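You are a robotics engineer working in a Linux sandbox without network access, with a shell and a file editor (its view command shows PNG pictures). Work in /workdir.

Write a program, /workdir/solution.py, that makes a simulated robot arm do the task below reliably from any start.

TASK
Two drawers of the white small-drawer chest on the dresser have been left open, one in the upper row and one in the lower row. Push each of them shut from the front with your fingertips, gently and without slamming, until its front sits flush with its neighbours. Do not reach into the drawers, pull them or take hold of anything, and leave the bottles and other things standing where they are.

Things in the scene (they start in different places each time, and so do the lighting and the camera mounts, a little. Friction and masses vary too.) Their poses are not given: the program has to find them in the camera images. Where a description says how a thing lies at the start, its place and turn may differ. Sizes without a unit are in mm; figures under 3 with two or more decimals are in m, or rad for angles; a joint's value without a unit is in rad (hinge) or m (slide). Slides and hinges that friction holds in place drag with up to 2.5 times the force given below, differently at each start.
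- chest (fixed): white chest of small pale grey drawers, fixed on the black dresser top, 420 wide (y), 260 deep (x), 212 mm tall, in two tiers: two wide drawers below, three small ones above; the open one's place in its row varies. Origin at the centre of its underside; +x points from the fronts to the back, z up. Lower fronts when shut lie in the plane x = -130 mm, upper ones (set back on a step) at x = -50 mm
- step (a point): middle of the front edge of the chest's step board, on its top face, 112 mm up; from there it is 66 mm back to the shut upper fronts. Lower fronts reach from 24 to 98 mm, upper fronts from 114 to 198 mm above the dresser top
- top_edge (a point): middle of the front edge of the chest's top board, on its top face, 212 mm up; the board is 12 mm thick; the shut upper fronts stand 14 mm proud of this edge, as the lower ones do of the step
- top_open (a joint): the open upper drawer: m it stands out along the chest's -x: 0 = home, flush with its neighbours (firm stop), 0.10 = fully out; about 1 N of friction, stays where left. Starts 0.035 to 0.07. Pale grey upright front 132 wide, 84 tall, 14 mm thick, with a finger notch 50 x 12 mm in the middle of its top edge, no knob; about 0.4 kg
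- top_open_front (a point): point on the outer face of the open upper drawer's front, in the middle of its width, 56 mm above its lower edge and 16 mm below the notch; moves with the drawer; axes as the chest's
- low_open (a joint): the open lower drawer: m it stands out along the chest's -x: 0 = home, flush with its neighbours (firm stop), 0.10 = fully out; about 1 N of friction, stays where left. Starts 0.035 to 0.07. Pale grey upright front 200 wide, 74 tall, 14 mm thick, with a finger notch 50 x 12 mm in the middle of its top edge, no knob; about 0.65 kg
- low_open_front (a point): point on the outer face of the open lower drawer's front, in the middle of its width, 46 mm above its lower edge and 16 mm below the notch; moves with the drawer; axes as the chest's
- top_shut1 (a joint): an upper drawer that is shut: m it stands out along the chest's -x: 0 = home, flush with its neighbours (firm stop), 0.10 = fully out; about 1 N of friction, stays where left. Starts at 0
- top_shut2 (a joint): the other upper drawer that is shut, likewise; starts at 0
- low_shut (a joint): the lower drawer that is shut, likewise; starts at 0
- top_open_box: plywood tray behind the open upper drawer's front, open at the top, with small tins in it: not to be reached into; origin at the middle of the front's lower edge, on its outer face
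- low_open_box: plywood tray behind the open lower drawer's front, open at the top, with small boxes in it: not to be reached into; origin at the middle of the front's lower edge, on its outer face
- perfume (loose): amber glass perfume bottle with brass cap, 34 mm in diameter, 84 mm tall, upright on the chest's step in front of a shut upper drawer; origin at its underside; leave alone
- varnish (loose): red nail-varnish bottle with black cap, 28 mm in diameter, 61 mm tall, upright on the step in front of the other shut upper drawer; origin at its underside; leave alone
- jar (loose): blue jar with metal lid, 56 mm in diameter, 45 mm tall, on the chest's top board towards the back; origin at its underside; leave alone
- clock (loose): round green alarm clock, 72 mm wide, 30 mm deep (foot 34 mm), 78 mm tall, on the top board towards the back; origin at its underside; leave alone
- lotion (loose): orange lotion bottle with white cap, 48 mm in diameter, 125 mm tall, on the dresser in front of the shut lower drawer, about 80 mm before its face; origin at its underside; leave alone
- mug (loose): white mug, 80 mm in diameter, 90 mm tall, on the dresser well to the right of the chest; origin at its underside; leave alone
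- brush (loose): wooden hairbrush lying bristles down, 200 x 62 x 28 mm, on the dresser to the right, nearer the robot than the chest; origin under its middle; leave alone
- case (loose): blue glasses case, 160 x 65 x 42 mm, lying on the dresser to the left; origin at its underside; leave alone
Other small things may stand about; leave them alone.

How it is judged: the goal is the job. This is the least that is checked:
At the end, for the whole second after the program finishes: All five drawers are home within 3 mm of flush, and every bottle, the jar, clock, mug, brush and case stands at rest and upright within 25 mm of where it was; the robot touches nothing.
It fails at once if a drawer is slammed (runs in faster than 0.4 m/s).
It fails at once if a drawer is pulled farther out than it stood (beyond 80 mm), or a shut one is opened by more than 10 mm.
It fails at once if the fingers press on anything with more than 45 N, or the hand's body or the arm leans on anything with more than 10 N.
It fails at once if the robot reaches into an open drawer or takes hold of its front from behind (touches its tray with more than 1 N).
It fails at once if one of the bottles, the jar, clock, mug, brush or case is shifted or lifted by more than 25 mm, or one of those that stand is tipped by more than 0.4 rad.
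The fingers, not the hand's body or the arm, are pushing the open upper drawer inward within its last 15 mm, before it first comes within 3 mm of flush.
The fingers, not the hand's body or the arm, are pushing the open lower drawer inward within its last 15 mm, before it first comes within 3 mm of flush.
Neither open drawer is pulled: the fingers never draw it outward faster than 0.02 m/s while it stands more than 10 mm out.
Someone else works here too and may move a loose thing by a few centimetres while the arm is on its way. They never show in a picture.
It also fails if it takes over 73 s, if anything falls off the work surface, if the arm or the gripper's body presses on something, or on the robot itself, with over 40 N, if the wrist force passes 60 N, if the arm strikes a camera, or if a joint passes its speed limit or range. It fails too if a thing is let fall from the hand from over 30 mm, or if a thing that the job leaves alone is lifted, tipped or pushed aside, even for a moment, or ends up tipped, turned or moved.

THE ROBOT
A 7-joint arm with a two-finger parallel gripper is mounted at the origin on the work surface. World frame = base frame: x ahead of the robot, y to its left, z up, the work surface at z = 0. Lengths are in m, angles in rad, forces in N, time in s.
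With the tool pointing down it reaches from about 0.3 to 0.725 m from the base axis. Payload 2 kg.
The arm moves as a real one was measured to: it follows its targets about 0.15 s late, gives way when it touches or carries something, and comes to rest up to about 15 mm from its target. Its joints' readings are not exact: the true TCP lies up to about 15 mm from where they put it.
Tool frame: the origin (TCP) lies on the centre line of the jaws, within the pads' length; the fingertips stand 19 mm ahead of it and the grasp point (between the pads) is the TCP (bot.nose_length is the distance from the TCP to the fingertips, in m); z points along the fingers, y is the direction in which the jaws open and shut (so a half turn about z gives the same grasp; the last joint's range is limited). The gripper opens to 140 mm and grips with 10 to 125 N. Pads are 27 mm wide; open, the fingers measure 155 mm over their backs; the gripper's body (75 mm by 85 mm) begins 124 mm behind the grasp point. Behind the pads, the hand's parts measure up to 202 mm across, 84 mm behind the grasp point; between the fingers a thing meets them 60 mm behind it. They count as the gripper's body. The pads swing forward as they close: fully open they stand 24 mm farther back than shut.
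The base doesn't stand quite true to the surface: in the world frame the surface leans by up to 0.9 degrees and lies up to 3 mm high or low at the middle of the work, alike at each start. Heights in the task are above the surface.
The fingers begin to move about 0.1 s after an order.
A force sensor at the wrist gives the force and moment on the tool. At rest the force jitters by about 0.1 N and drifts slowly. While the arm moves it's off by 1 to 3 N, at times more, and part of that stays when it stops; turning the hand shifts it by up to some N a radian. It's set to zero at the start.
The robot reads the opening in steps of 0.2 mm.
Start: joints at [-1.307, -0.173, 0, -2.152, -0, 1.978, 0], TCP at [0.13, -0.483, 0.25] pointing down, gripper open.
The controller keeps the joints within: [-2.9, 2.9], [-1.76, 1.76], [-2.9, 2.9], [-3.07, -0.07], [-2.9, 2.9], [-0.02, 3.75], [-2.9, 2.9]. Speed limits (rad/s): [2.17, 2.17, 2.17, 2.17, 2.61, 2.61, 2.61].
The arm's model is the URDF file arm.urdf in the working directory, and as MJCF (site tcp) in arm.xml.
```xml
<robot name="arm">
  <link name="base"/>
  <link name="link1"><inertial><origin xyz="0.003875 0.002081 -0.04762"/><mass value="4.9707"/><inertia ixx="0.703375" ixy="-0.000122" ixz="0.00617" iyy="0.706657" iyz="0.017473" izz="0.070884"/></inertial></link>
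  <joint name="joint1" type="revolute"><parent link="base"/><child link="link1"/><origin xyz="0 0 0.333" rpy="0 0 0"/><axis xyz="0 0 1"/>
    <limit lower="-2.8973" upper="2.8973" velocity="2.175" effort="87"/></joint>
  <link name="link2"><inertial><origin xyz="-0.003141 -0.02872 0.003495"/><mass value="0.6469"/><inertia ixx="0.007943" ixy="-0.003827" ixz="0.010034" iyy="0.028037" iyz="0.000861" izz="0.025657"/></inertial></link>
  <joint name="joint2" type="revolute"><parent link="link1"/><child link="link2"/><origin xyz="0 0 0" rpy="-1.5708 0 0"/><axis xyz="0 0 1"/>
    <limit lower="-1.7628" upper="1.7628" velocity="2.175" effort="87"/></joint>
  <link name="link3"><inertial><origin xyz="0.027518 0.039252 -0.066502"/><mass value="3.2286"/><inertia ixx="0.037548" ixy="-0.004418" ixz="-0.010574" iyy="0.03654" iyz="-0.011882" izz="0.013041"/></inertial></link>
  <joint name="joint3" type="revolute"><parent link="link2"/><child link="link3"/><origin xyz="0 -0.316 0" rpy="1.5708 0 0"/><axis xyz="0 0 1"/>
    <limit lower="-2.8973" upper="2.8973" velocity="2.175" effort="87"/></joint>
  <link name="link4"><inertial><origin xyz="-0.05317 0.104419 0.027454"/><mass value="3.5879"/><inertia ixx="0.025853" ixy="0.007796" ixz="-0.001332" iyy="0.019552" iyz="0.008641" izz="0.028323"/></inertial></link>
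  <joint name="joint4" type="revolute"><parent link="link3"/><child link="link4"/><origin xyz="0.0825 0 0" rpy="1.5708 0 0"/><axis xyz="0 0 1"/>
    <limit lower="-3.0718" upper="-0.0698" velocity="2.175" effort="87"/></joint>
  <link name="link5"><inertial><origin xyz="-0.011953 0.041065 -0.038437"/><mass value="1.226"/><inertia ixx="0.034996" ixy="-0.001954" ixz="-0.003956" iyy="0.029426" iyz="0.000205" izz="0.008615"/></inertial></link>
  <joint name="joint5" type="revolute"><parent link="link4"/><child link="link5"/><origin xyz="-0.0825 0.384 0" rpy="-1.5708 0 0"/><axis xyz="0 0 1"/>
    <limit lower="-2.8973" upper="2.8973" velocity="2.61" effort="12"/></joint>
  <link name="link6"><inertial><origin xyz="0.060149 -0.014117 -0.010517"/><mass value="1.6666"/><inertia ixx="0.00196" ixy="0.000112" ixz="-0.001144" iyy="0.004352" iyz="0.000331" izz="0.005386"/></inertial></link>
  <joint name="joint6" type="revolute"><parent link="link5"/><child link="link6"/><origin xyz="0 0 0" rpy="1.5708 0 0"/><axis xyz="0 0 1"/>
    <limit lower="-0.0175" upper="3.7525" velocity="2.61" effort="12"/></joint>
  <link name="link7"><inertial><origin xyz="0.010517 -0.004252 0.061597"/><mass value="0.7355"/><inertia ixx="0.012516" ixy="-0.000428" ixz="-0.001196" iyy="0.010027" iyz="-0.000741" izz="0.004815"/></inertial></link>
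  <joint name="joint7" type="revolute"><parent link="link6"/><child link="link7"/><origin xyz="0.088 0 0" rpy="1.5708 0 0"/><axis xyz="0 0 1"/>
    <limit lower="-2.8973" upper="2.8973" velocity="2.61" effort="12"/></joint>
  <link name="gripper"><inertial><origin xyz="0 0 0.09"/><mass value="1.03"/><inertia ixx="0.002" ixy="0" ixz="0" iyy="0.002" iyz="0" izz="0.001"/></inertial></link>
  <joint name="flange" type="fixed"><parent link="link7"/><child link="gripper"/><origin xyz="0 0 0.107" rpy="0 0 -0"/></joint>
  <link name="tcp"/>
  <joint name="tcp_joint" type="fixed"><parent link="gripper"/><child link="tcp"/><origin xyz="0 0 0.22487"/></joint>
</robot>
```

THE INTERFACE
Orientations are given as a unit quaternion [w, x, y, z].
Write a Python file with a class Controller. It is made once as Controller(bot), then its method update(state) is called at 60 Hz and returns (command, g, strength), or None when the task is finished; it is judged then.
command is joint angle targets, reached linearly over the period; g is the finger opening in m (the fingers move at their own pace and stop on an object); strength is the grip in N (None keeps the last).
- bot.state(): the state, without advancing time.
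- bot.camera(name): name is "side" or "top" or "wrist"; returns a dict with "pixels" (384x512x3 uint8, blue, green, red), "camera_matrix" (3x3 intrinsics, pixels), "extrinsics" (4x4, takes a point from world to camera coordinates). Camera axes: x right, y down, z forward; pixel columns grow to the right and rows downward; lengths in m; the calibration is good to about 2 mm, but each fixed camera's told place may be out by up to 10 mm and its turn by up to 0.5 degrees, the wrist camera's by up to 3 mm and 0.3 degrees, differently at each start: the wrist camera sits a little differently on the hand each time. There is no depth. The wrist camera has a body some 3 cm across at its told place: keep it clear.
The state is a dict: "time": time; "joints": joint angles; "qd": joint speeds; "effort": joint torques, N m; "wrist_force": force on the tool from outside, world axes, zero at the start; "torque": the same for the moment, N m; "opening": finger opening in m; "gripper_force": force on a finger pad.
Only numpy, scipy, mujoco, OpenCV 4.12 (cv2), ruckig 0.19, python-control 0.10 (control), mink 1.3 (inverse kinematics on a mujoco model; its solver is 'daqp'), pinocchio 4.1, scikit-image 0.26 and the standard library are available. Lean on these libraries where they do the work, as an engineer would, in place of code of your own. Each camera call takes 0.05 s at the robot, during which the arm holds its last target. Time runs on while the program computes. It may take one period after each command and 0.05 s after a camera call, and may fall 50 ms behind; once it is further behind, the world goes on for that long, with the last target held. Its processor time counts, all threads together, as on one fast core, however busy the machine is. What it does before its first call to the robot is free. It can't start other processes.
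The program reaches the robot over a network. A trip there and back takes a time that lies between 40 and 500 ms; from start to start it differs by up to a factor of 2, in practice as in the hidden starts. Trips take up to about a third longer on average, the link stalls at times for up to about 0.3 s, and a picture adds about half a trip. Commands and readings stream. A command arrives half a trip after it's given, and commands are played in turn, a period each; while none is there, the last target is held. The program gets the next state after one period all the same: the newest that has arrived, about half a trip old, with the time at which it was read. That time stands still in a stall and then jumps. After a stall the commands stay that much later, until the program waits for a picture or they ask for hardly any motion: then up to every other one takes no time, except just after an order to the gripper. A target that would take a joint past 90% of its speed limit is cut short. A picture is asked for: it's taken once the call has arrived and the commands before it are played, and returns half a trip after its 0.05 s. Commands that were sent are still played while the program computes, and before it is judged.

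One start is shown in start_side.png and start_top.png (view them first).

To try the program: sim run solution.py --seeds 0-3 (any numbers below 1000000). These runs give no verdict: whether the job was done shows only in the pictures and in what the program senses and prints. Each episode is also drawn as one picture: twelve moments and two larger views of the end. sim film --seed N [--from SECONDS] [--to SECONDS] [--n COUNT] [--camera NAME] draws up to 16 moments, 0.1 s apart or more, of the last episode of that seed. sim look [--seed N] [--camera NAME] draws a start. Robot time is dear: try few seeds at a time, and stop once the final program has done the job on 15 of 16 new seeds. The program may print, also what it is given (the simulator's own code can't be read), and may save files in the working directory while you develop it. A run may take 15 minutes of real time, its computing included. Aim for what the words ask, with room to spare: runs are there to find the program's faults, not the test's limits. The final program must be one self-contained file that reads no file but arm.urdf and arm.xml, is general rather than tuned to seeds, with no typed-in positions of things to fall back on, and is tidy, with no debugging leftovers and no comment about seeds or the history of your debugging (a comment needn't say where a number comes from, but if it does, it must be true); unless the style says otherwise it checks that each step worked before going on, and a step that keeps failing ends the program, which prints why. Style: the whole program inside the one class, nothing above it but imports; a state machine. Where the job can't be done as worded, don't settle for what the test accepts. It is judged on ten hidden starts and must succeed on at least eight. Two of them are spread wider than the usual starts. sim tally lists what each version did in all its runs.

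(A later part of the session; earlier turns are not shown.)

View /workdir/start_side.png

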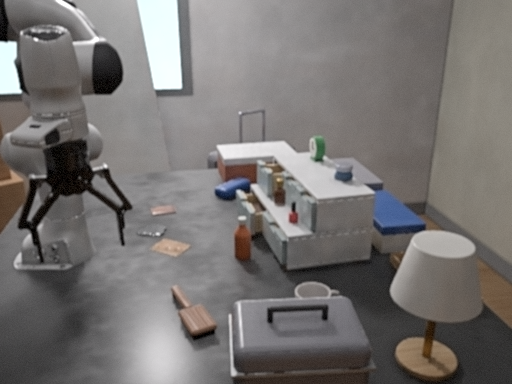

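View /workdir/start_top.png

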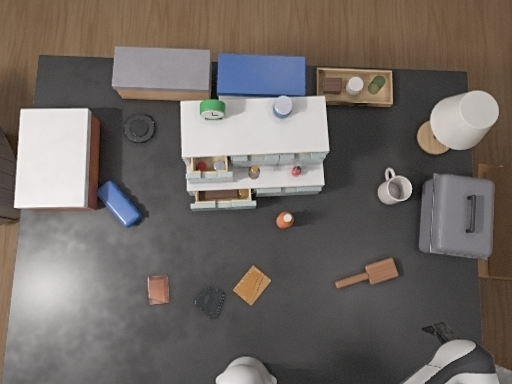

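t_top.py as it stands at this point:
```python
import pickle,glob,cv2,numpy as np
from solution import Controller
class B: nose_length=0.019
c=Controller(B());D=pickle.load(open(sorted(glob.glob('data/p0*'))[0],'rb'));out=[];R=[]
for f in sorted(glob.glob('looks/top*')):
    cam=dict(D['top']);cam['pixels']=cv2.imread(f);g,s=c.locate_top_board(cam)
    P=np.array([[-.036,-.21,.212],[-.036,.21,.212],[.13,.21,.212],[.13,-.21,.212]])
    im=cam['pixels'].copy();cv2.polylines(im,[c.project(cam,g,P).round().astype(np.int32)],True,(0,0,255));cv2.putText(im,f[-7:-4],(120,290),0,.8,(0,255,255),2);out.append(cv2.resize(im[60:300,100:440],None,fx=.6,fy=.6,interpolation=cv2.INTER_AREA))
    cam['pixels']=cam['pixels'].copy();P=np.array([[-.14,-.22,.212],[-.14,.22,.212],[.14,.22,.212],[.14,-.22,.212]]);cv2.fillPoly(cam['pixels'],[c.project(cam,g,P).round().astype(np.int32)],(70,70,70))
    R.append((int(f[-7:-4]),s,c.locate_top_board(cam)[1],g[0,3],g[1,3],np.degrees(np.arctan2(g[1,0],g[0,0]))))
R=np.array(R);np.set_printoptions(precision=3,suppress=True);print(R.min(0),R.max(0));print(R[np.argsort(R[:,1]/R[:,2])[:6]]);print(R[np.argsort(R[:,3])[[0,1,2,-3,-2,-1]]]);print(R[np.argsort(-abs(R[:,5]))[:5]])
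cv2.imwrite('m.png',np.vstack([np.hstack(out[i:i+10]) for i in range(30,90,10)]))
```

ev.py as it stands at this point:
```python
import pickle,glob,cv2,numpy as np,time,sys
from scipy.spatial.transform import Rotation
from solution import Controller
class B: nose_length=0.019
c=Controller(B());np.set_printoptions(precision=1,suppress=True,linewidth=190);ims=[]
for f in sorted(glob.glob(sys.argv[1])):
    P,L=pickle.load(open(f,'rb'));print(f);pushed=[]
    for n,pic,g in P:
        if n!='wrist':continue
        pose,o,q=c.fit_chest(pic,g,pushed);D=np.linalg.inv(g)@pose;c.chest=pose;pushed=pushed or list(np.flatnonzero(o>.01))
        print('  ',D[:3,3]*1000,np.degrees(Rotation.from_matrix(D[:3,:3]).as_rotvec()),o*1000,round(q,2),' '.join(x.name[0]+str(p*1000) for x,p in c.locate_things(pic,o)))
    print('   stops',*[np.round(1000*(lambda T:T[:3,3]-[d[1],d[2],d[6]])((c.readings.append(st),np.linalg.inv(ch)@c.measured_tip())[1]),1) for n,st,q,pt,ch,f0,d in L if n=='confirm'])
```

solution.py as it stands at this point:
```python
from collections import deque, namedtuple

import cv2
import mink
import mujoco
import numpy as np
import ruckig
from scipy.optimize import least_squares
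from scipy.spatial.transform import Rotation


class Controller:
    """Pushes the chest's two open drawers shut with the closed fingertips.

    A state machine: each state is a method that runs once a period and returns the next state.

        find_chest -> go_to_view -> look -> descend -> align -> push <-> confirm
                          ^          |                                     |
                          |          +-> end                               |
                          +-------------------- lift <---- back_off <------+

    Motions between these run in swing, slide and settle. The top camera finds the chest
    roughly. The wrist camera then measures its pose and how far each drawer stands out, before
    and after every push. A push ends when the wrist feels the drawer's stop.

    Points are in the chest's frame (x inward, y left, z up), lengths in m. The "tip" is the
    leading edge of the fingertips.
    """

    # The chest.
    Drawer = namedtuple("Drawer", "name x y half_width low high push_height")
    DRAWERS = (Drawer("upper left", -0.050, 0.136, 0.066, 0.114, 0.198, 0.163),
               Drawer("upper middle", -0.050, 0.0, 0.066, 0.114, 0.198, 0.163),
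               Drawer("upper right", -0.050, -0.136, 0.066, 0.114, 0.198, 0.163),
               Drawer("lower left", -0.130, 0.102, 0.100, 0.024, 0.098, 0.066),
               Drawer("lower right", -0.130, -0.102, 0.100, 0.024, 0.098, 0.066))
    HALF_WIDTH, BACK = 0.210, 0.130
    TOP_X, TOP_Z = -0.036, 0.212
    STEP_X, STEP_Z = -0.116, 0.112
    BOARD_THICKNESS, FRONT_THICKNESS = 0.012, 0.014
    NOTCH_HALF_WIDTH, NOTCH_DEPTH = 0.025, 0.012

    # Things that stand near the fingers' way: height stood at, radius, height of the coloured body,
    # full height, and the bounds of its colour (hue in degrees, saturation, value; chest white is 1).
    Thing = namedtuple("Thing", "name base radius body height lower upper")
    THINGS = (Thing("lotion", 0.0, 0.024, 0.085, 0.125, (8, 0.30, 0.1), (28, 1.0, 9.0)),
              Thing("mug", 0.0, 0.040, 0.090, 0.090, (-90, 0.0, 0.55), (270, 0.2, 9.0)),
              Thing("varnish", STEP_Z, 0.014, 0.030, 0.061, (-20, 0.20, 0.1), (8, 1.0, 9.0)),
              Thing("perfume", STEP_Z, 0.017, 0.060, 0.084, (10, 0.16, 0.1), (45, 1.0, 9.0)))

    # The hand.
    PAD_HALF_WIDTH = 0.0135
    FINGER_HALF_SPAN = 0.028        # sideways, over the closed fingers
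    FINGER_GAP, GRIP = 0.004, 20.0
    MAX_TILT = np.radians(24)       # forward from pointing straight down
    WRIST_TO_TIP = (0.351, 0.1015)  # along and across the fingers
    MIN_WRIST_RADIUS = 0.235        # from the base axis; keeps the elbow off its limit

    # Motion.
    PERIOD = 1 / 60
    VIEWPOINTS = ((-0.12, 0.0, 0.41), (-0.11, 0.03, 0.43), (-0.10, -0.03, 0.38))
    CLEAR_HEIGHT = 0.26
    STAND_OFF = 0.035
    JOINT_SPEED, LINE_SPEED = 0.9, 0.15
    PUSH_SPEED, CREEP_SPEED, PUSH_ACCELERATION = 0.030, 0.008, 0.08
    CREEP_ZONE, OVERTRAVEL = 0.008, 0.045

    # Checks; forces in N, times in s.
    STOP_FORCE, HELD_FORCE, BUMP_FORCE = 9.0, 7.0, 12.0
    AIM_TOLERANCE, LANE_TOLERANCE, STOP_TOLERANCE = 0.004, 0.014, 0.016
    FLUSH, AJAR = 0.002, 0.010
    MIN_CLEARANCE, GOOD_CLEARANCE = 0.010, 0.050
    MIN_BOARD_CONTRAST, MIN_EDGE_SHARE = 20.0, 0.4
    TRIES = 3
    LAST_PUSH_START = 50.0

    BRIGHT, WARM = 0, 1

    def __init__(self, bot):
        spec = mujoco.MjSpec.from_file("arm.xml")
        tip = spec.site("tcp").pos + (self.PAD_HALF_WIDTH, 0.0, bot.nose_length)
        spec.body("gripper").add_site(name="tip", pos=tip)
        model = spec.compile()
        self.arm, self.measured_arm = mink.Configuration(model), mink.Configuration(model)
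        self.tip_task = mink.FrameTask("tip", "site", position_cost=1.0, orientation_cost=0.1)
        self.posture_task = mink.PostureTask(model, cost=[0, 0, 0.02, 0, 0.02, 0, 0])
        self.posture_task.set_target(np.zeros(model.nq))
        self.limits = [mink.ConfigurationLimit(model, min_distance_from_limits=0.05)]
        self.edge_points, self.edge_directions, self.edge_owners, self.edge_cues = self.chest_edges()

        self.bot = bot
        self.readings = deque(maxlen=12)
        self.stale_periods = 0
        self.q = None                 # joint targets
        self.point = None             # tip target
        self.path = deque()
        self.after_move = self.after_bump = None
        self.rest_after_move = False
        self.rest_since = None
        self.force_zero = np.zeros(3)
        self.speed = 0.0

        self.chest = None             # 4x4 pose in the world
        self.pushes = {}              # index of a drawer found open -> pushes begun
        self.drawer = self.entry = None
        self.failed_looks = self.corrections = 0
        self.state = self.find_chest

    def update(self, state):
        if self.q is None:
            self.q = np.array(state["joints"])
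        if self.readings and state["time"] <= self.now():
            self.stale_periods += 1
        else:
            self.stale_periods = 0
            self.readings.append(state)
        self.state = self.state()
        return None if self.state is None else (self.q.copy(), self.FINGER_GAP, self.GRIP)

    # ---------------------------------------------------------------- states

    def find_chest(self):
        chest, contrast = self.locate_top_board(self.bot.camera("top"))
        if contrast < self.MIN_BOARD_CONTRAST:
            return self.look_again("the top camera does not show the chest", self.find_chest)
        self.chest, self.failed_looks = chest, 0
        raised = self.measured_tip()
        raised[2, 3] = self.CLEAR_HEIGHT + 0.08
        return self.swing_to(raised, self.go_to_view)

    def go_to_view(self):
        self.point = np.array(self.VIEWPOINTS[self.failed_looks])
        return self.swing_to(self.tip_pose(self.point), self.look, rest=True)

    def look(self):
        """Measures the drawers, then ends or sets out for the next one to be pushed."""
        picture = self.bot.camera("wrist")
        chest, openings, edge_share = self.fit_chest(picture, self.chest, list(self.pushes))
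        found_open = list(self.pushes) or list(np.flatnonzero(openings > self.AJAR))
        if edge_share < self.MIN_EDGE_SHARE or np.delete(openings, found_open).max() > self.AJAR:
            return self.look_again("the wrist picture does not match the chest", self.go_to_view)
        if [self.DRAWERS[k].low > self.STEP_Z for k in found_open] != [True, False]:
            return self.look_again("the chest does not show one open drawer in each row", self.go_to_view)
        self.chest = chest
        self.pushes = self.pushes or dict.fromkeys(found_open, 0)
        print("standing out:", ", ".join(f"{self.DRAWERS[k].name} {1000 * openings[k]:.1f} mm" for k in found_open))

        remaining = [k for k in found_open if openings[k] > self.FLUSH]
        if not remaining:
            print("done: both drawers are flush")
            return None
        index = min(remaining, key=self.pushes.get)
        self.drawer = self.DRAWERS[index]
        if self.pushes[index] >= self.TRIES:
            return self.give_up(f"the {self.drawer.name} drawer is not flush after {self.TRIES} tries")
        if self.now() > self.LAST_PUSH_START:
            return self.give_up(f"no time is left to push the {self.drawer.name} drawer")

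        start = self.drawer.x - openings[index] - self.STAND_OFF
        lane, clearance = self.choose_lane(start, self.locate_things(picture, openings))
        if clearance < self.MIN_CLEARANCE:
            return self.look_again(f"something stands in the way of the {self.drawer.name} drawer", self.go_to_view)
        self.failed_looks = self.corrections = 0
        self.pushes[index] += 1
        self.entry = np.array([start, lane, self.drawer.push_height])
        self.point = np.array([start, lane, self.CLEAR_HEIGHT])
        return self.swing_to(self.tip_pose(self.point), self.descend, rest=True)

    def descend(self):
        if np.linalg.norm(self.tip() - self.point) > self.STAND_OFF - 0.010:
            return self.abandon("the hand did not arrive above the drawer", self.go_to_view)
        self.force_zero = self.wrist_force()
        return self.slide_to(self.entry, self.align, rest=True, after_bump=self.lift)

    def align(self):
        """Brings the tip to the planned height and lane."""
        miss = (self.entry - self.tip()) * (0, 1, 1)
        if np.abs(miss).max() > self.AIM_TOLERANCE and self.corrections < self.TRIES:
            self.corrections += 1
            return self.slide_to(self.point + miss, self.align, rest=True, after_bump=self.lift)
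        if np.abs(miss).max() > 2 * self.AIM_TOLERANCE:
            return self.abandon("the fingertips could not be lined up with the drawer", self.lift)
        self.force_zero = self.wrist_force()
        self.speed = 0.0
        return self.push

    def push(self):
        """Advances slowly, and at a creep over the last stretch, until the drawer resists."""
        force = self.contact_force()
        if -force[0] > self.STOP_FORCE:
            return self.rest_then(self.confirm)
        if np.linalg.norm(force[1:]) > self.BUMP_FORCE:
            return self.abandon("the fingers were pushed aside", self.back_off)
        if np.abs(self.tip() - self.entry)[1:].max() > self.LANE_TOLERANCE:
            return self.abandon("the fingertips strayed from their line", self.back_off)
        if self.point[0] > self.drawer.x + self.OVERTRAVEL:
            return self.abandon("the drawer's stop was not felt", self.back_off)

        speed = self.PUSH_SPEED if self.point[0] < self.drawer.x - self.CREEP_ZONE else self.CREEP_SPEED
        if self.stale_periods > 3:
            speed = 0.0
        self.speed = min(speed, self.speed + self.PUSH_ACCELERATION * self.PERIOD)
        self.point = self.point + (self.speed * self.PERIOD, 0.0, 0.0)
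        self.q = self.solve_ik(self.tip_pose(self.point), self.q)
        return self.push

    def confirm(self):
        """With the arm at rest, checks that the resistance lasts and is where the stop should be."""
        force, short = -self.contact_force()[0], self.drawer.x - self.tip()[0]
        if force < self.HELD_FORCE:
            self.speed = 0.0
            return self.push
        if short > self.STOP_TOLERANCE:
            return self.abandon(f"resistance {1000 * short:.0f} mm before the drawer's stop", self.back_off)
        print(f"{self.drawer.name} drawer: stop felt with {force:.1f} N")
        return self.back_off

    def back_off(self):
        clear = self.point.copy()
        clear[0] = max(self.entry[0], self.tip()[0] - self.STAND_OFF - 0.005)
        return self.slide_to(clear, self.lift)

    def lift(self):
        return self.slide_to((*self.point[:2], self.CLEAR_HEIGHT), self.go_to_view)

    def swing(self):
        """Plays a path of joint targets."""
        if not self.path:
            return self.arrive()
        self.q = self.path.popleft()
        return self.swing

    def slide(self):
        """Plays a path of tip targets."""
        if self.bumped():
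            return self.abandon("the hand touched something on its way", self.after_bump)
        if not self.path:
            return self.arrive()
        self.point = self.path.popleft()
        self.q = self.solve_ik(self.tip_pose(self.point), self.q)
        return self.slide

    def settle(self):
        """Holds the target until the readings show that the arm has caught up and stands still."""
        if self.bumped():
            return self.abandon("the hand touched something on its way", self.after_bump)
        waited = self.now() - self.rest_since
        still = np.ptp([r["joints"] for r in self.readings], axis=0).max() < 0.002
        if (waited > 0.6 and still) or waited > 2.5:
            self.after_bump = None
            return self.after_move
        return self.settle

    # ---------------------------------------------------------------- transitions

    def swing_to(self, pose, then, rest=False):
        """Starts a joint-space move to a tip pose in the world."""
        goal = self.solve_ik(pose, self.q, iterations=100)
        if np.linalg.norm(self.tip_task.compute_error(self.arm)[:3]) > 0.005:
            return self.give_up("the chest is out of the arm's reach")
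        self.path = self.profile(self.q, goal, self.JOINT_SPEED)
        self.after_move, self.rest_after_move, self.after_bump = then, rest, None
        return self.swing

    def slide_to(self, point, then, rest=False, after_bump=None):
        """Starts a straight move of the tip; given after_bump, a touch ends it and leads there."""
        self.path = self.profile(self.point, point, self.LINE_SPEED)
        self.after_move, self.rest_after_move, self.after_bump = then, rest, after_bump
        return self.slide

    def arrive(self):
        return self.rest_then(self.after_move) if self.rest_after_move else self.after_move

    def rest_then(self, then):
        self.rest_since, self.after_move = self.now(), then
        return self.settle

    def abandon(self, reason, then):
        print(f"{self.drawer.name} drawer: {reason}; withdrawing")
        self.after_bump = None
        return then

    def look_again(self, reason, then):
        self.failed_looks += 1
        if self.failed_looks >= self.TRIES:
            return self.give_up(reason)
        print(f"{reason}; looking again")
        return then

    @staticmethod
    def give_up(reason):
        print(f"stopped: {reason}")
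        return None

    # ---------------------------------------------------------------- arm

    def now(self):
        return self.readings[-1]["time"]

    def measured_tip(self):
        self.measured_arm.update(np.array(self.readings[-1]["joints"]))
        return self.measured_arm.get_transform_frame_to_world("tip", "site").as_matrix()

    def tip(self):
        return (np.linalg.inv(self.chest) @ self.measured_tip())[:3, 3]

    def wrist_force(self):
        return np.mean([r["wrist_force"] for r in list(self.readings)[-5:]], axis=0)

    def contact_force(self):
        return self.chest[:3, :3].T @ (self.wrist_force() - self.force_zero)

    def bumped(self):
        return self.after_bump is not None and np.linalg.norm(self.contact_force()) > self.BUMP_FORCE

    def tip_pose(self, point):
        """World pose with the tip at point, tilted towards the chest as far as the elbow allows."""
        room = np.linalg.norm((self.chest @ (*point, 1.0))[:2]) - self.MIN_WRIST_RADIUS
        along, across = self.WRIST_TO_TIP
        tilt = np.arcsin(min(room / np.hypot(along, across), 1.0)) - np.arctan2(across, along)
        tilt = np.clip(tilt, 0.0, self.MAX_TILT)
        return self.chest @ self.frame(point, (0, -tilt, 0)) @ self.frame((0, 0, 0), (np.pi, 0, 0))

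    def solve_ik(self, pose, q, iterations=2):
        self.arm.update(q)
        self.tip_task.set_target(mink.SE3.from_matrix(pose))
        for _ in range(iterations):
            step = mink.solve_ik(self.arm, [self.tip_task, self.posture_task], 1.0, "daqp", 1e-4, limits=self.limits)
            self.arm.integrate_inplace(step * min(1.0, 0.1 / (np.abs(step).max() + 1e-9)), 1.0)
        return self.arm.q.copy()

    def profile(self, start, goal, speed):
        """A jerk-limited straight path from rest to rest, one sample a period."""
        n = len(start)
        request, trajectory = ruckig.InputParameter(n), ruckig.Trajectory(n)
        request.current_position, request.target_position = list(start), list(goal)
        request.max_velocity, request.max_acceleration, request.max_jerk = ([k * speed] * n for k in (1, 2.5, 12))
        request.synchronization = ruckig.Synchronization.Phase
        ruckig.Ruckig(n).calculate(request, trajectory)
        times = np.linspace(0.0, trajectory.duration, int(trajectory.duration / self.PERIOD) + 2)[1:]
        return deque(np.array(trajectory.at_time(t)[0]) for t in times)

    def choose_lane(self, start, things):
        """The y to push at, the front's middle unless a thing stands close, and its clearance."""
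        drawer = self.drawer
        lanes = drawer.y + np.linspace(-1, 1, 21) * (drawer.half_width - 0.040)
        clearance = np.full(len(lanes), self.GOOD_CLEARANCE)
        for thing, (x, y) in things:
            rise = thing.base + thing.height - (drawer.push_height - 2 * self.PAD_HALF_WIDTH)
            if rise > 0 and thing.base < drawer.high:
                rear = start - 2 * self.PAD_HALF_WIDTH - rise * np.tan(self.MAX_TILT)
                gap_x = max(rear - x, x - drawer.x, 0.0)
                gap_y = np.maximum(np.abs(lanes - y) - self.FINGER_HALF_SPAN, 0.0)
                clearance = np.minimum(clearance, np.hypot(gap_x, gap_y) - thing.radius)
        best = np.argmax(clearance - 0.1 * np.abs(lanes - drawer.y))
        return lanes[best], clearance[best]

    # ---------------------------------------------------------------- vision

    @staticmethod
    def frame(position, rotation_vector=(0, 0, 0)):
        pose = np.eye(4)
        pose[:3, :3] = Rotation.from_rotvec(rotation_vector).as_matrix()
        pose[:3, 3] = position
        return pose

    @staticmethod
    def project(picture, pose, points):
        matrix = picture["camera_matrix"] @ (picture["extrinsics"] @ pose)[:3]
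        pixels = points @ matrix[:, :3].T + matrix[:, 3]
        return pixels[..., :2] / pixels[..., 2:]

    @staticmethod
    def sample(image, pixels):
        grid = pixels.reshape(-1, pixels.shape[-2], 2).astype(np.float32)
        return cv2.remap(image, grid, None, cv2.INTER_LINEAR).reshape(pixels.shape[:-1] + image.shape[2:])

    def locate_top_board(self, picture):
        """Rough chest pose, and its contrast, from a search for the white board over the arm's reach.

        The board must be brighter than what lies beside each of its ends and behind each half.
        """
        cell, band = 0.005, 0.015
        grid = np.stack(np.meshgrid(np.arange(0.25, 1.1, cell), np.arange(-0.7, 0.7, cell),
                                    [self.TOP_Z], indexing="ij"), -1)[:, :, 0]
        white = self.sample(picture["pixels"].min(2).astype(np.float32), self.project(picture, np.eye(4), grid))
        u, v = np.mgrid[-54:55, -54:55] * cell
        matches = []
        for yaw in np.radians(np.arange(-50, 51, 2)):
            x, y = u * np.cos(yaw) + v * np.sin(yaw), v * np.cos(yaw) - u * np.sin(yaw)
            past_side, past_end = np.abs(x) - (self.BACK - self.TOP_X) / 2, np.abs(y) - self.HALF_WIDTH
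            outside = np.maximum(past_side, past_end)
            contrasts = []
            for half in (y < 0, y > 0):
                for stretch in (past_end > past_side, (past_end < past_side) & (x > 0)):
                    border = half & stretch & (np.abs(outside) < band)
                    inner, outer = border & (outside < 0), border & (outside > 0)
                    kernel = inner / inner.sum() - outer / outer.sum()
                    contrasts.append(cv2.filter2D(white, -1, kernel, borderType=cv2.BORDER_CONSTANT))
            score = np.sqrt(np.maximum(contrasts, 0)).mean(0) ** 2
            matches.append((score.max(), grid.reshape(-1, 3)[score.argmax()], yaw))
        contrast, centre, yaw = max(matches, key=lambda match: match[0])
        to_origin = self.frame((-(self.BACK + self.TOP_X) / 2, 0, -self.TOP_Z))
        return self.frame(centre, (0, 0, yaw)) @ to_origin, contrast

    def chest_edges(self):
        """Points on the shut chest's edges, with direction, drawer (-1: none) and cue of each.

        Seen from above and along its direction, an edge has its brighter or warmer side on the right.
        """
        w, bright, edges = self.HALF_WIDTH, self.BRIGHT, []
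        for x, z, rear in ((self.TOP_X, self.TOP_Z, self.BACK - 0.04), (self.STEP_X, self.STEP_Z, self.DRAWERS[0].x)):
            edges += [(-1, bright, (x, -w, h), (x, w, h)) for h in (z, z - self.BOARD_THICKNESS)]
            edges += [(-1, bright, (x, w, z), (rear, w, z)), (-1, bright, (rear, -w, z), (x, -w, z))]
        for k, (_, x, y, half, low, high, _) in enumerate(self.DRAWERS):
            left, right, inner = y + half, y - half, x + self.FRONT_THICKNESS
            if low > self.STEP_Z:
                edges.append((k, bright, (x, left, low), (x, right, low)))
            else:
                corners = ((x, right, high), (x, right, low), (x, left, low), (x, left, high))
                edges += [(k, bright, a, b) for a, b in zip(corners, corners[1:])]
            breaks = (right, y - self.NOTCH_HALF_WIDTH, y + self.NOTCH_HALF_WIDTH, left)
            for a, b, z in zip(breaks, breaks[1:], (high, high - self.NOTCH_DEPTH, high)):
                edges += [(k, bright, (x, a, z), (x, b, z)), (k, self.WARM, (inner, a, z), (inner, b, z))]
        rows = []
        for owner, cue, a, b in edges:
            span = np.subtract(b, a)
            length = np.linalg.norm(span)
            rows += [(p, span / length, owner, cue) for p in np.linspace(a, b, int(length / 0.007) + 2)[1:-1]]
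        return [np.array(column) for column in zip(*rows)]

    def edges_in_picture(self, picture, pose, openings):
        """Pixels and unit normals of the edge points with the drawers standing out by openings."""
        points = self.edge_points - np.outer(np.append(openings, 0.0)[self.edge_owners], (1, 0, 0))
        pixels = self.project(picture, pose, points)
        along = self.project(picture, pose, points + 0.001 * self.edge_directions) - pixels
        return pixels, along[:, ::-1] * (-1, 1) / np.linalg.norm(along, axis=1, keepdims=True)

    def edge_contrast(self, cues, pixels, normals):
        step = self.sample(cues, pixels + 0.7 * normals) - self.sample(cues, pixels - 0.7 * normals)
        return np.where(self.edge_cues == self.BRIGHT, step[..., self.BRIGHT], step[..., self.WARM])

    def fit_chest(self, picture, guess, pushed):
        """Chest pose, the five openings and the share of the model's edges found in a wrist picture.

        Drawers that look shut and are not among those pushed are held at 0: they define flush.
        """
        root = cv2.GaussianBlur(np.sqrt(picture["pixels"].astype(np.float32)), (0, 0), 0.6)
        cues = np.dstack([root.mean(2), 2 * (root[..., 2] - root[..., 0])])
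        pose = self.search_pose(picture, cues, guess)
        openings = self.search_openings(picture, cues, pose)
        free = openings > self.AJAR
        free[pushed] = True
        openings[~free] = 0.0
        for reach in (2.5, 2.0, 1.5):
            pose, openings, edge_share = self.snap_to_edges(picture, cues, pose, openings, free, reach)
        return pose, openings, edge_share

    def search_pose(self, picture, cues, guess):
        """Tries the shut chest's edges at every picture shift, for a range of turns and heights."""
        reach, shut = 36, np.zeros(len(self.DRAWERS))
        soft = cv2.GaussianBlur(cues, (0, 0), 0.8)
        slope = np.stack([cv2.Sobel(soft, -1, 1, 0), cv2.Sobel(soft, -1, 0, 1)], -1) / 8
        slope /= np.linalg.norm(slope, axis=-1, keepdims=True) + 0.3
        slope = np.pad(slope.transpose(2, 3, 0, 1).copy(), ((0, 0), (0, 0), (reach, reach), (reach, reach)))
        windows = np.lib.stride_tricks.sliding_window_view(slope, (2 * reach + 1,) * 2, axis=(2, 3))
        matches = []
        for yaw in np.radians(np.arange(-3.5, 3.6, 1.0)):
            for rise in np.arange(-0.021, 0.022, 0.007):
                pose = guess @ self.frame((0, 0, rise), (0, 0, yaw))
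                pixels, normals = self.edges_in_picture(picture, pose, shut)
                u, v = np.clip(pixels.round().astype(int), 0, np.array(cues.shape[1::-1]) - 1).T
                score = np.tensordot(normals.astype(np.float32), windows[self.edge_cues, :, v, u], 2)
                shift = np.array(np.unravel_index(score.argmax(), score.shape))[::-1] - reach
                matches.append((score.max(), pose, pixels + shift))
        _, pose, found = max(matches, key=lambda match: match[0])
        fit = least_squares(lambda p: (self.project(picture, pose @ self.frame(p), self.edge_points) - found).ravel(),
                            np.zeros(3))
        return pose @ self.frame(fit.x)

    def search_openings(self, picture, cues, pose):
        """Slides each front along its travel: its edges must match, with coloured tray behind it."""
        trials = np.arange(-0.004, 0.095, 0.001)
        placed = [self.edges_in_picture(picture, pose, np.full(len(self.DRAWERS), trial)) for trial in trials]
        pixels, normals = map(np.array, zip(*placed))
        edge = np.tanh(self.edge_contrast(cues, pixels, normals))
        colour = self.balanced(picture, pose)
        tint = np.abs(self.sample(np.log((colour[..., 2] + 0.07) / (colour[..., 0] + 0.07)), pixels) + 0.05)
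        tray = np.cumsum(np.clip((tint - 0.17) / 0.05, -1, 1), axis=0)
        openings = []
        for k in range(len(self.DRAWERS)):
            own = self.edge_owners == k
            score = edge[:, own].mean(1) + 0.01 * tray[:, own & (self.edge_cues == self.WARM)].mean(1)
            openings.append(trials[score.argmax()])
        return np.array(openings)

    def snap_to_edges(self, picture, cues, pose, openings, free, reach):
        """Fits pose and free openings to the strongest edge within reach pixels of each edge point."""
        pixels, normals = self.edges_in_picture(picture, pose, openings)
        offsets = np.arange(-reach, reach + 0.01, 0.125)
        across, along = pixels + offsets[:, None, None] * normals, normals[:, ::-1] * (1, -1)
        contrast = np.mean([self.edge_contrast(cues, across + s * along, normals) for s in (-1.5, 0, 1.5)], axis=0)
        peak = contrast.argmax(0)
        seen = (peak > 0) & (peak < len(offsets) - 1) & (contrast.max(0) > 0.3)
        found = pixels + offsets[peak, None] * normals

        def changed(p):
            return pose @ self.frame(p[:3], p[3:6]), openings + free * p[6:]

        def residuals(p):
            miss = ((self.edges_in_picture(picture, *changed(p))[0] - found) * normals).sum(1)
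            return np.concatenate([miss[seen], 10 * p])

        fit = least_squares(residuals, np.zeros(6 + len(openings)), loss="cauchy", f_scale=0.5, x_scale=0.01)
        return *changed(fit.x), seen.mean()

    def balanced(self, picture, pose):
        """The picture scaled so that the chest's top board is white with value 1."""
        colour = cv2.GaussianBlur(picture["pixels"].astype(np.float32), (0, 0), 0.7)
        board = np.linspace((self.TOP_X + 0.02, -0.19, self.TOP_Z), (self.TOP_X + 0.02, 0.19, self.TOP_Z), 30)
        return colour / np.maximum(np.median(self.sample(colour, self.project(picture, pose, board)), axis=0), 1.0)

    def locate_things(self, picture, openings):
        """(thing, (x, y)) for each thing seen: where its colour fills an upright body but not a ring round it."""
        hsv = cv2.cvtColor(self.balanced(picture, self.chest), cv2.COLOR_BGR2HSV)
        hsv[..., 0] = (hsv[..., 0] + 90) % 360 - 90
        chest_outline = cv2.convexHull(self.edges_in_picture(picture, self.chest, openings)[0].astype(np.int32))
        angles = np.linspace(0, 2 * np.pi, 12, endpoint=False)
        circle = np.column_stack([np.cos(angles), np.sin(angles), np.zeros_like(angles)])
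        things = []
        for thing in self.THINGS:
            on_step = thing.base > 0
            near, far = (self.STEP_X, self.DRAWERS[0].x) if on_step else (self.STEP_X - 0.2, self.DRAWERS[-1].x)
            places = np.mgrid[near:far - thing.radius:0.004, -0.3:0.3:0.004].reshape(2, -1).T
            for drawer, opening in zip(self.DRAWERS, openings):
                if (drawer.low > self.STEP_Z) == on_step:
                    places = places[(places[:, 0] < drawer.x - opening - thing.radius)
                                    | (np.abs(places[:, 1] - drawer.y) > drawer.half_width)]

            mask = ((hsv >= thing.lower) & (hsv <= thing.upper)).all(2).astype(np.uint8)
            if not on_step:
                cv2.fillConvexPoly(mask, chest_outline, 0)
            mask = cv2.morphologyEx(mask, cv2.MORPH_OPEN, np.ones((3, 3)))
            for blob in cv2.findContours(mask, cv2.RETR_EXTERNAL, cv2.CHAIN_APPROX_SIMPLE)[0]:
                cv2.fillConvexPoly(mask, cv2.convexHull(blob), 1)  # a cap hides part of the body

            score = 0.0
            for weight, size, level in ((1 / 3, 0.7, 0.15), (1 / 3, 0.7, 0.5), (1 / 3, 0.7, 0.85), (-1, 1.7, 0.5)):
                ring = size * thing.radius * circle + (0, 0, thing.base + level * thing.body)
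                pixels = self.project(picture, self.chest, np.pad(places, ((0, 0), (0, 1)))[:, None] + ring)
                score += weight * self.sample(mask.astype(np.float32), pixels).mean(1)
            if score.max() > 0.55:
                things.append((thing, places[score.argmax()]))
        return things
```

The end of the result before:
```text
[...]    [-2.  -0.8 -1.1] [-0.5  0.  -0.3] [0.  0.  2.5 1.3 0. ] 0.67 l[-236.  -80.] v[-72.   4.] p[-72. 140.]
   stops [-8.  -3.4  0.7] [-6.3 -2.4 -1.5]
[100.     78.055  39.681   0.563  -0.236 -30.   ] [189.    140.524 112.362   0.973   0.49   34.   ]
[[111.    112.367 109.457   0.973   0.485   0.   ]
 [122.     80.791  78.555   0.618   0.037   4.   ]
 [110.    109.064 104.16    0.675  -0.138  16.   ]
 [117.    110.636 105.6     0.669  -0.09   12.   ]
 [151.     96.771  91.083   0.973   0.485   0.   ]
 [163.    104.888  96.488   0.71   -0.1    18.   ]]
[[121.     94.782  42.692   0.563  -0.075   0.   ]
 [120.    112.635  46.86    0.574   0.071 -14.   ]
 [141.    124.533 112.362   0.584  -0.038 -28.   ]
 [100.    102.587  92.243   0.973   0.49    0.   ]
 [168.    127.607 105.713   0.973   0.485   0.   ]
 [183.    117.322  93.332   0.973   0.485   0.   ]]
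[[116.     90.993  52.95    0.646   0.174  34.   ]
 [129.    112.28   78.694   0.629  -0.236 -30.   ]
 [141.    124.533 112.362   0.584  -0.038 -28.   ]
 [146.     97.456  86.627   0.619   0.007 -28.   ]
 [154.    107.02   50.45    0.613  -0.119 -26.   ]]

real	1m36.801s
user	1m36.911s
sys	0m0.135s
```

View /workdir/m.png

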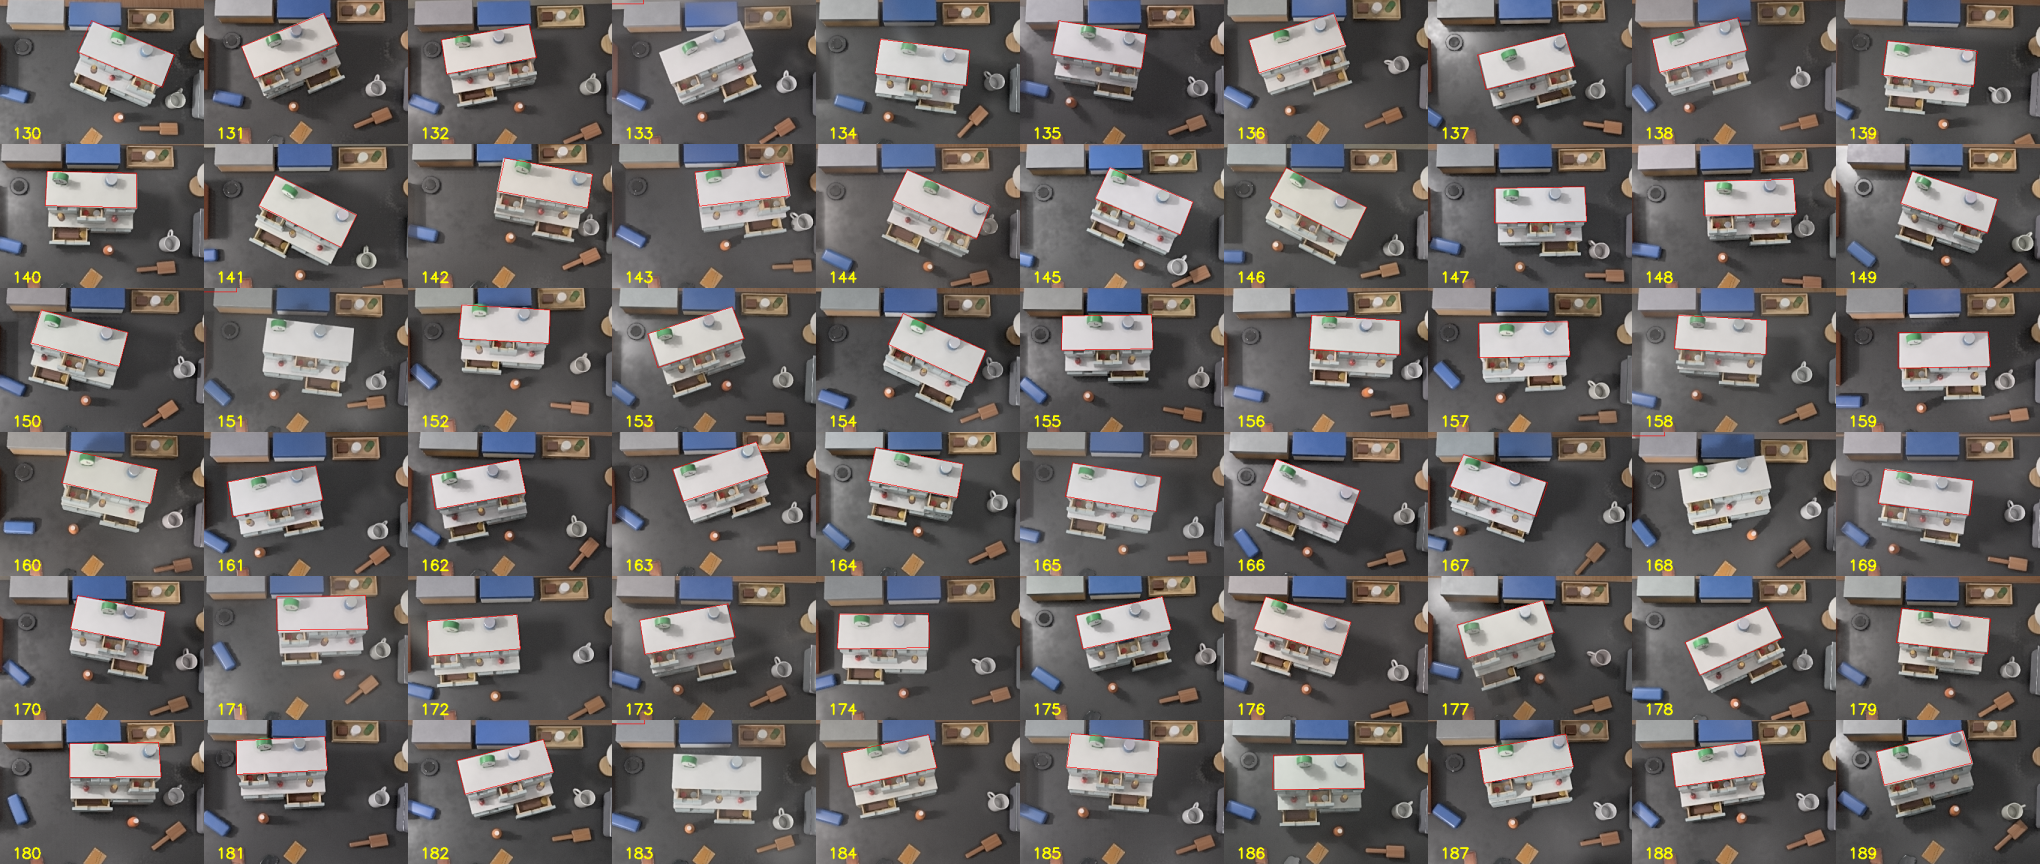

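```bash
cd /workdir; python - <<'E'
s=open('solution.py').read()
def rep(a,b):
    global s
    assert s.count(a)==1,a
    s=s.replace(a,b)
rep("cell, band = 0.005, 0.015","cell, margin, band = 0.005, 54, 0.015")
rep("np.arange(0.25, 1.1, cell), np.arange(-0.7, 0.7, cell)","np.arange(0.15, 1.18, cell), np.arange(-0.7, 0.7, cell)")
rep("u, v = np.mgrid[-54:55, -54:55] * cell","centres = grid[margin:-margin, margin:-margin].reshape(-1, 3)\n        u, v = np.mgrid[-margin:margin + 1, -margin:margin + 1] * cell")
rep("cv2.filter2D(white, -1, kernel, borderType=cv2.BORDER_CONSTANT)","cv2.matchTemplate(white, kernel.astype(np.float32), cv2.TM_CCORR)")
rep("grid.reshape(-1, 3)[score.argmax()]","centres[score.argmax()]")
rep("        return cv2.remap(image, grid, None, cv2.INTER_LINEAR).reshape(","        values = cv2.remap(image, grid, None, cv2.INTER_LINEAR, borderMode=cv2.BORDER_REPLICATE)\n        return values.reshape(")
open('solution.py','w').write(s)
E
time python t_top.py
cat > t_edge.py <<'E'
import pickle,glob,cv2,numpy as np
from solution import Controller
class B: nose_length=0.019
c=Controller(B());np.set_printoptions(precision=1,suppress=True,linewidth=190)
for f in sorted(glob.glob('data/run*')):
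    P,L=pickle.load(open(f,'rb'));n,pic,g=P[3];pose,o,q=c.fit_chest(pic,g,[])
    root = cv2.GaussianBlur(np.sqrt(pic["pixels"].astype(np.float32)), (0, 0), 0.6)
    cues = np.dstack([root.mean(2), 2 * (root[..., 2] - root[..., 0])])
    tr=np.arange(-.005,.005,.0002);C=[]
    for t in tr:
        C.append(c.edge_contrast(cues,*c.edges_in_picture(pic,pose@c.frame((-t,0,0)),np.zeros(5))))
    C=np.array(C);print(f);hor=np.abs(c.edge_directions[:,1])>.9
    for k in range(-1,5):
        m=(c.edge_owners==k)&hor;keys=sorted({(round(p[0],3),round(p[2],3)) for p in c.edge_points[m]});r=''
        for x,z in keys:
            mm=m&(abs(c.edge_points[:,0]-x)<1e-4)&(abs(c.edge_points[:,2]-z)<1e-4);p=np.median(C[:,mm],1);r+=f' ({x*1000:.0f},{z*1000:.0f}) {tr[p.argmax()]*1000:+.1f}/{p.max():.1f}'
        print(k,r)
E
python t_edge.py
```

```text
[100.     71.84   20.047   0.563  -0.236 -30.   ] [189.    140.524  61.82    0.733   0.174  34.   ]
[[137.     94.566  61.82    0.604  -0.046  14.   ]
 [122.     80.791  43.411   0.618   0.037   4.   ]
 [169.     96.793  51.218   0.608   0.007  -8.   ]
 [179.    102.13   53.745   0.633  -0.073  -8.   ]
 [156.     95.858  50.063   0.668  -0.187  -4.   ]
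 [106.    116.097  60.232   0.658  -0.065   0.   ]]
[[121.     94.782  35.207   0.563  -0.075   0.   ]
 [120.    112.635  29.229   0.574   0.071 -14.   ]
 [141.    124.533  46.334   0.584  -0.038 -28.   ]
 [152.    106.099  43.653   0.723  -0.027  -4.   ]
 [181.    119.939  22.826   0.728   0.058   2.   ]
 [185.     85.734  25.305   0.733  -0.01   -6.   ]]
[[116.     90.993  25.974   0.646   0.174  34.   ]
 [129.    112.28   45.358   0.629  -0.236 -30.   ]
 [141.    124.533  46.334   0.584  -0.038 -28.   ]
 [146.     97.456  20.568   0.619   0.007 -28.   ]
 [154.    107.02   28.954   0.613  -0.119 -26.   ]]
data/run_1799222009_0.678.pkl
-1  (-116,100) -4.0/1.1 (-116,112) +0.4/1.1 (-36,200) -5.0/0.7 (-36,212) -0.2/1.8
0  (-50,114) +4.0/0.4 (-50,186) +1.0/0.4 (-50,198) +0.2/0.2 (-36,186) +0.6/0.4 (-36,198) +2.2/0.2
1  (-50,114) +2.8/0.4 (-50,186) +1.6/0.1 (-50,198) +0.4/0.3 (-36,186) +1.4/0.6 (-36,198) +2.2/0.3
2  (-50,114) +1.8/0.4 (-50,186) +0.8/0.4 (-50,198) +0.2/0.3 (-36,186) +0.6/0.8 (-36,198) +1.4/0.3
3  (-130,24) -0.4/1.2 (-130,86) -0.0/0.9 (-130,98) -0.4/0.8 (-116,86) +0.4/0.6 (-116,98) +1.0/0.3
4  (-130,24) +0.4/1.5 (-130,86) +0.2/0.7 (-130,98) -0.2/0.7 (-116,86) -0.2/0.6 (-116,98) +1.4/0.2
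data/run_1799222064_0.577.pkl
-1  (-116,100) -4.4/1.1 (-116,112) -0.2/1.2 (-36,200) -5.0/0.7 (-36,212) +0.2/1.0
0  (-50,114) -0.4/0.6 (-50,186) +0.2/0.7 (-50,198) -0.2/0.5 (-36,186) +0.4/1.0 (-36,198) +1.0/0.6
1  (-50,114) -0.4/0.7 (-50,186) -0.2/0.4 (-50,198) -0.0/0.6 (-36,186) +0.2/0.9 (-36,198) +0.4/0.5
2  (-50,114) -1.6/0.5 (-50,186) +0.2/0.6 (-50,198) -0.4/0.7 (-36,186) +0.2/1.2 (-36,198) +0.8/0.5
3  (-130,24) -0.0/1.8 (-130,86) -0.0/0.9 (-130,98) -0.0/1.0 (-116,86) +0.6/0.9 (-116,98) +1.2/0.5
4  (-130,24) -0.0/1.9 (-130,86) -0.2/1.1 (-130,98) -0.0/1.0 (-116,86) +0.2/0.9 (-116,98) +1.0/0.4
data/run_1799222103_0.634.pkl
-1  (-116,100) -3.8/1.3 (-116,112) +0.4/1.3 (-36,200) -5.0/0.9 (-36,212) -0.0/2.4
0  (-50,114) +0.4/0.5 (-50,186) -0.2/0.4 (-50,198) -0.0/1.8 (-36,186) +0.2/0.8 (-36,198) +0.8/0.4
1  (-50,114) +2.8/0.4 (-50,186) -1.6/0.2 (-50,198) -0.0/1.4 (-36,186) -0.4/0.8 (-36,198) +0.4/0.4
2  (-50,114) +2.6/0.4 (-50,186) +2.4/0.1 (-50,198) +0.4/1.6 (-36,186) +0.6/0.8 (-36,198) +0.6/0.4
3  (-130,24) -0.2/1.7 (-130,86) +0.6/0.3 (-130,98) -0.0/1.0 (-116,86) +0.4/0.7 (-116,98) +1.0/0.4
4  (-130,24) -0.4/1.8 (-130,86) +1.0/0.2 (-130,98) -0.4/1.1 (-116,86) -1.2/0.9 (-116,98) -0.0/0.4
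data/run_1799222141_0.641.pkl
-1  (-116,100) -2.2/1.1 (-116,112) +1.8/1.1 (-36,200) -2.8/1.1 (-36,212) +4.8/1.2
0  (-50,114) +2.2/0.3 (-50,186) +1.0/0.4 (-50,198) +1.0/0.1 (-36,186) -0.0/0.8 (-36,198) +0.6/0.4
1  (-50,114) +2.2/0.3 (-50,186) +2.2/0.1 (-50,198) +0.4/0.1 (-36,186) -0.4/0.8 (-36,198) +1.0/0.3
2  (-50,114) +1.2/0.3 (-50,186) +0.8/0.1 (-50,198) +0.2/0.1 (-36,186) -0.6/0.7 (-36,198) +0.6/0.4
3  (-130,24) -0.0/2.3 (-130,86) +0.2/0.3 (-130,98) +0.2/0.3 (-116,86) +0.8/0.8 (-116,98) +1.2/0.4
4  (-130,24) -0.2/2.2 (-130,86) +0.4/0.3 (-130,98) -0.2/0.4 (-116,86) -0.2/0.7 (-116,98) +0.8/0.3

real	0m37.955s
user	0m37.943s
sys	0m0.234s
```

```bash
cd /workdir; python - <<'E'
s=open('solution.py').read()
def rep(a,b):
    global s
    assert s.count(a)==1,a
    s=s.replace(a,b)
rep("MIN_EDGE_SHARE = 20.0","MIN_EDGE_SHARE = 40.0")
rep('''            edges += [(-1, bright, (x, -w, h), (x, w, h)) for h in (z, z - self.BOARD_THICKNESS)]
            edges += [(-1, bright, (x, w, z), (rear, w, z)), (-1, bright, (rear, -w, z), (x, -w, z))]
''','''            corners = ((rear, -w, z), (x, -w, z), (x, w, z), (rear, w, z))
            edges += [(-1, bright, True, a, b) for a, b in zip(corners, corners[1:])]
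            edges.append((-1, bright, False, (x, -w, z - self.BOARD_THICKNESS), (x, w, z - self.BOARD_THICKNESS)))
''')
rep("edges.append((k, bright, (x, left, low)","edges.append((k, bright, False, (x, left, low)")
rep("[(k, bright, a, b) for","[(k, bright, True, a, b) for")
rep("[(k, bright, (x, a, z), (x, b, z)), (k, self.WARM, (inner","[(k, bright, True, (x, a, z), (x, b, z)), (k, self.WARM, z < high, (inner")
rep("for owner, cue, a, b in edges:","for owner, cue, sharp, a, b in edges:")
rep("rows += [(p, span / length, owner, cue) for p in np.linspace(a, b, int(length / 0.007) + 2)[1:-1]]","points = np.linspace(a, b, int(length / 0.007) + 2)[1:-1]\n            rows += [(point, span / length, owner, cue, sharp) for point in points]")
rep("self.edge_points, self.edge_directions, self.edge_owners, self.edge_cues = self.chest_edges()","(self.edge_points, self.edge_directions,\n         self.edge_owners, self.edge_cues, self.edge_sharp) = self.chest_edges()")
rep("with direction, drawer (-1: none) and cue of each.","with each one's direction, drawer (-1: none), cue and sharpness.")
rep("warmer side on the right.\n","warmer side on the right.\n        Edges that border on a gap or a shadow are not sharp: they serve to find, not to measure.\n")
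rep("seen = (peak > 0)","seen = self.edge_sharp & (peak > 0)")
rep("seen.mean()","seen[self.edge_sharp].mean()")
open('solution.py','w').write(s)
E
python ev.py 'data/run*' | cut -c1-80; sed -i 's/c.fit_chest(pic,g,pushed)/c.fit_chest(pic,g,list(range(5)) if len(sys.argv)>2 else pushed)/' ev.py;  python ev.py 'data/run*' all| cut -c1-80
```

```text
data/run_1799222009_0.678.pkl
   [ 24.5 -23.9   9.9] [-0.7 -1.5  0.3] [ 0.  65.9  0.  51.5  0. ] 0.85 l[-228. 
   [-1.6 -0.8 -0.5] [-0.   0.1  0. ] [ 0.   0.8  0.  51.4  0. ] 0.84 l[-228. -10
   [-0.6  0.1  0.1] [0.  0.  0.1] [ 0.   0.4  0.  -0.4  0. ] 0.88 l[-220.  -92.]
   stops [-5.6 -2.8  0.4] [-5.4  0.9  0.9]
data/run_1799222064_0.577.pkl
   [12.7 -6.4  4. ] [-1.3 -1.   0.3] [ 0.  62.7  0.   0.  35.1] 0.88 l[-220.  14
   [-0.3 -0.4  0.1] [-0.2  0.  -0.1] [ 0.  -0.1  0.   0.  35.1] 0.89 l[-220.  14
   [-0.8 -0.1 -0. ] [-0.3  0.1 -0.2] [ 0.  -0.1  0.   0.  -0.2] 0.95 l[-220.  13
   stops [ 4.9 -1.8 -4. ] [2.5 3.2 2.2]
data/run_1799222103_0.634.pkl
   [  0.5 -26.9   3.5] [-1.6 -0.5  0.9] [ 0.   0.  36.5 55.8  0. ] 0.85 l[-236. 
   [-0.4 -0.2 -0.5] [ 0.1 -0.1  0.1] [ 0.   0.   0.2 55.7  0. ] 0.85 l[-240.  -9
   [0.  0.1 0.1] [-0.3 -0.1 -0.1] [0.  0.  0.3 0.  0. ] 0.91 l[-240.  -92.] v[-7
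   stops [3.4 3.4 1.4] [9.5 0.9 1.5]
data/run_1799222141_0.641.pkl
   [ 19.9 -10.1   5.9] [-0.  -1.7  0.7] [ 0.   0.  48.9 62.6  0. ] 0.63 l[-244. 
   [-1.5 -0.2 -0.4] [ 0.1 -0.3 -0. ] [ 0.   0.  -0.3 62.5  0. ] 0.65 l[-248.  -7
   [-1.1  0.3  0. ] [ 0.1 -0.5 -0. ] [ 0.   0.  -0.6 -0.5  0. ] 0.69 l[-244.  -8
   [ 2.5 -0.8 -0.2] [-0.1 -1.8 -0.3] [ 0.   0.  -3.6  0.1  0. ] 0.78 l[-244.  -5
   [-2.6  0.2 -1.3] [ 0.2 -0.4  0.1] [ 0.   0.  -0.3 -0.7  0. ] 0.7 l[-244.  -72
   stops [-8.  -3.4  0.7] [-6.3 -2.4 -1.5]
data/run_1799222009_0.678.pkl
   [ 24.2 -24.    9.9] [-0.7 -1.4  0.2] [ 0.3 66.   0.6 51.4 -0.3] 0.85 l[-228. 
   [-1.7 -0.8 -0.5] [-0.   0.1  0. ] [ 0.3  0.8 -0.3 51.4 -0.1] 0.84 l[-228. -10
   [-1.  -0.   0.1] [-0.1  0.1  0. ] [ 0.4  0.6  0.4 -0.5 -0.3] 0.88 l[-220.  -9
   stops [-5.6 -2.8  0.4] [-5.4  0.9  0.9]
data/run_1799222064_0.577.pkl
   [11.6 -6.4  4. ] [-1.2 -0.8  0.3] [-0.3 62.3 -0.8 -0.9 34.3] 0.91 l[-216.  13
   [-0.5 -0.3  0.2] [-0.1  0.1 -0.1] [ 0.  -0.2 -0.3 -0.2 35. ] 0.89 l[-220.  14
   [-0.7 -0.1 -0. ] [-0.3  0.1 -0.2] [ 0.1 -0.2 -0.2  0.1 -0.2] 0.95 l[-220.  13
   stops [ 4.9 -1.8 -4. ] [2.5 3.2 2.2]
data/run_1799222103_0.634.pkl
   [ -0.1 -27.    3.6] [-1.6 -0.4  0.9] [-0.1 -0.1 36.4 55.4 -0.6] 0.85 l[-236. 
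   [-1.2 -0.2 -0.4] [0.1 0.1 0.1] [-0.2 -0.3  0.  55.2 -0.6] 0.88 l[-240.  -92.]
   [-0.6 -0.   0.1] [-0.4  0.1 -0.2] [-0.2 -0.3  0.2 -0.3 -0.7] 0.91 l[-240.  -9
   stops [3.4 3.4 1.4] [9.5 0.9 1.5]
data/run_1799222141_0.641.pkl
   [ 16.4 -10.9   5.9] [-0.7 -1.3  0.7] [-2.9 -2.6 47.7 59.5 -3.1] 0.7 l[-240.  
   [-3.7 -0.9 -0.7] [-0.6 -0.4 -0. ] [-4.2 -3.6 -2.2 59.8 -2.5] 0.78 l[-244.  -7
   [-3.2 -0.1  0. ] [-0.2 -0.2 -0.2] [-1.8 -2.1 -1.6 -2.  -2.2] 0.7 l[-244.  -76
   [ 1.5 -1.2 -0.2] [-0.3 -1.5 -0.4] [-3.5 -3.7 -3.5 -0.5 -1. ] 0.8 l[-244.  -56
   [-4.5 -0.4 -1.2] [-0.3 -0.1 -0.2] [-1.8 -1.8 -1.1 -1.9 -2.2] 0.7 l[-244.  -72
   stops [-8.  -3.4  0.7] [-6.3 -2.4 -1.5]
```

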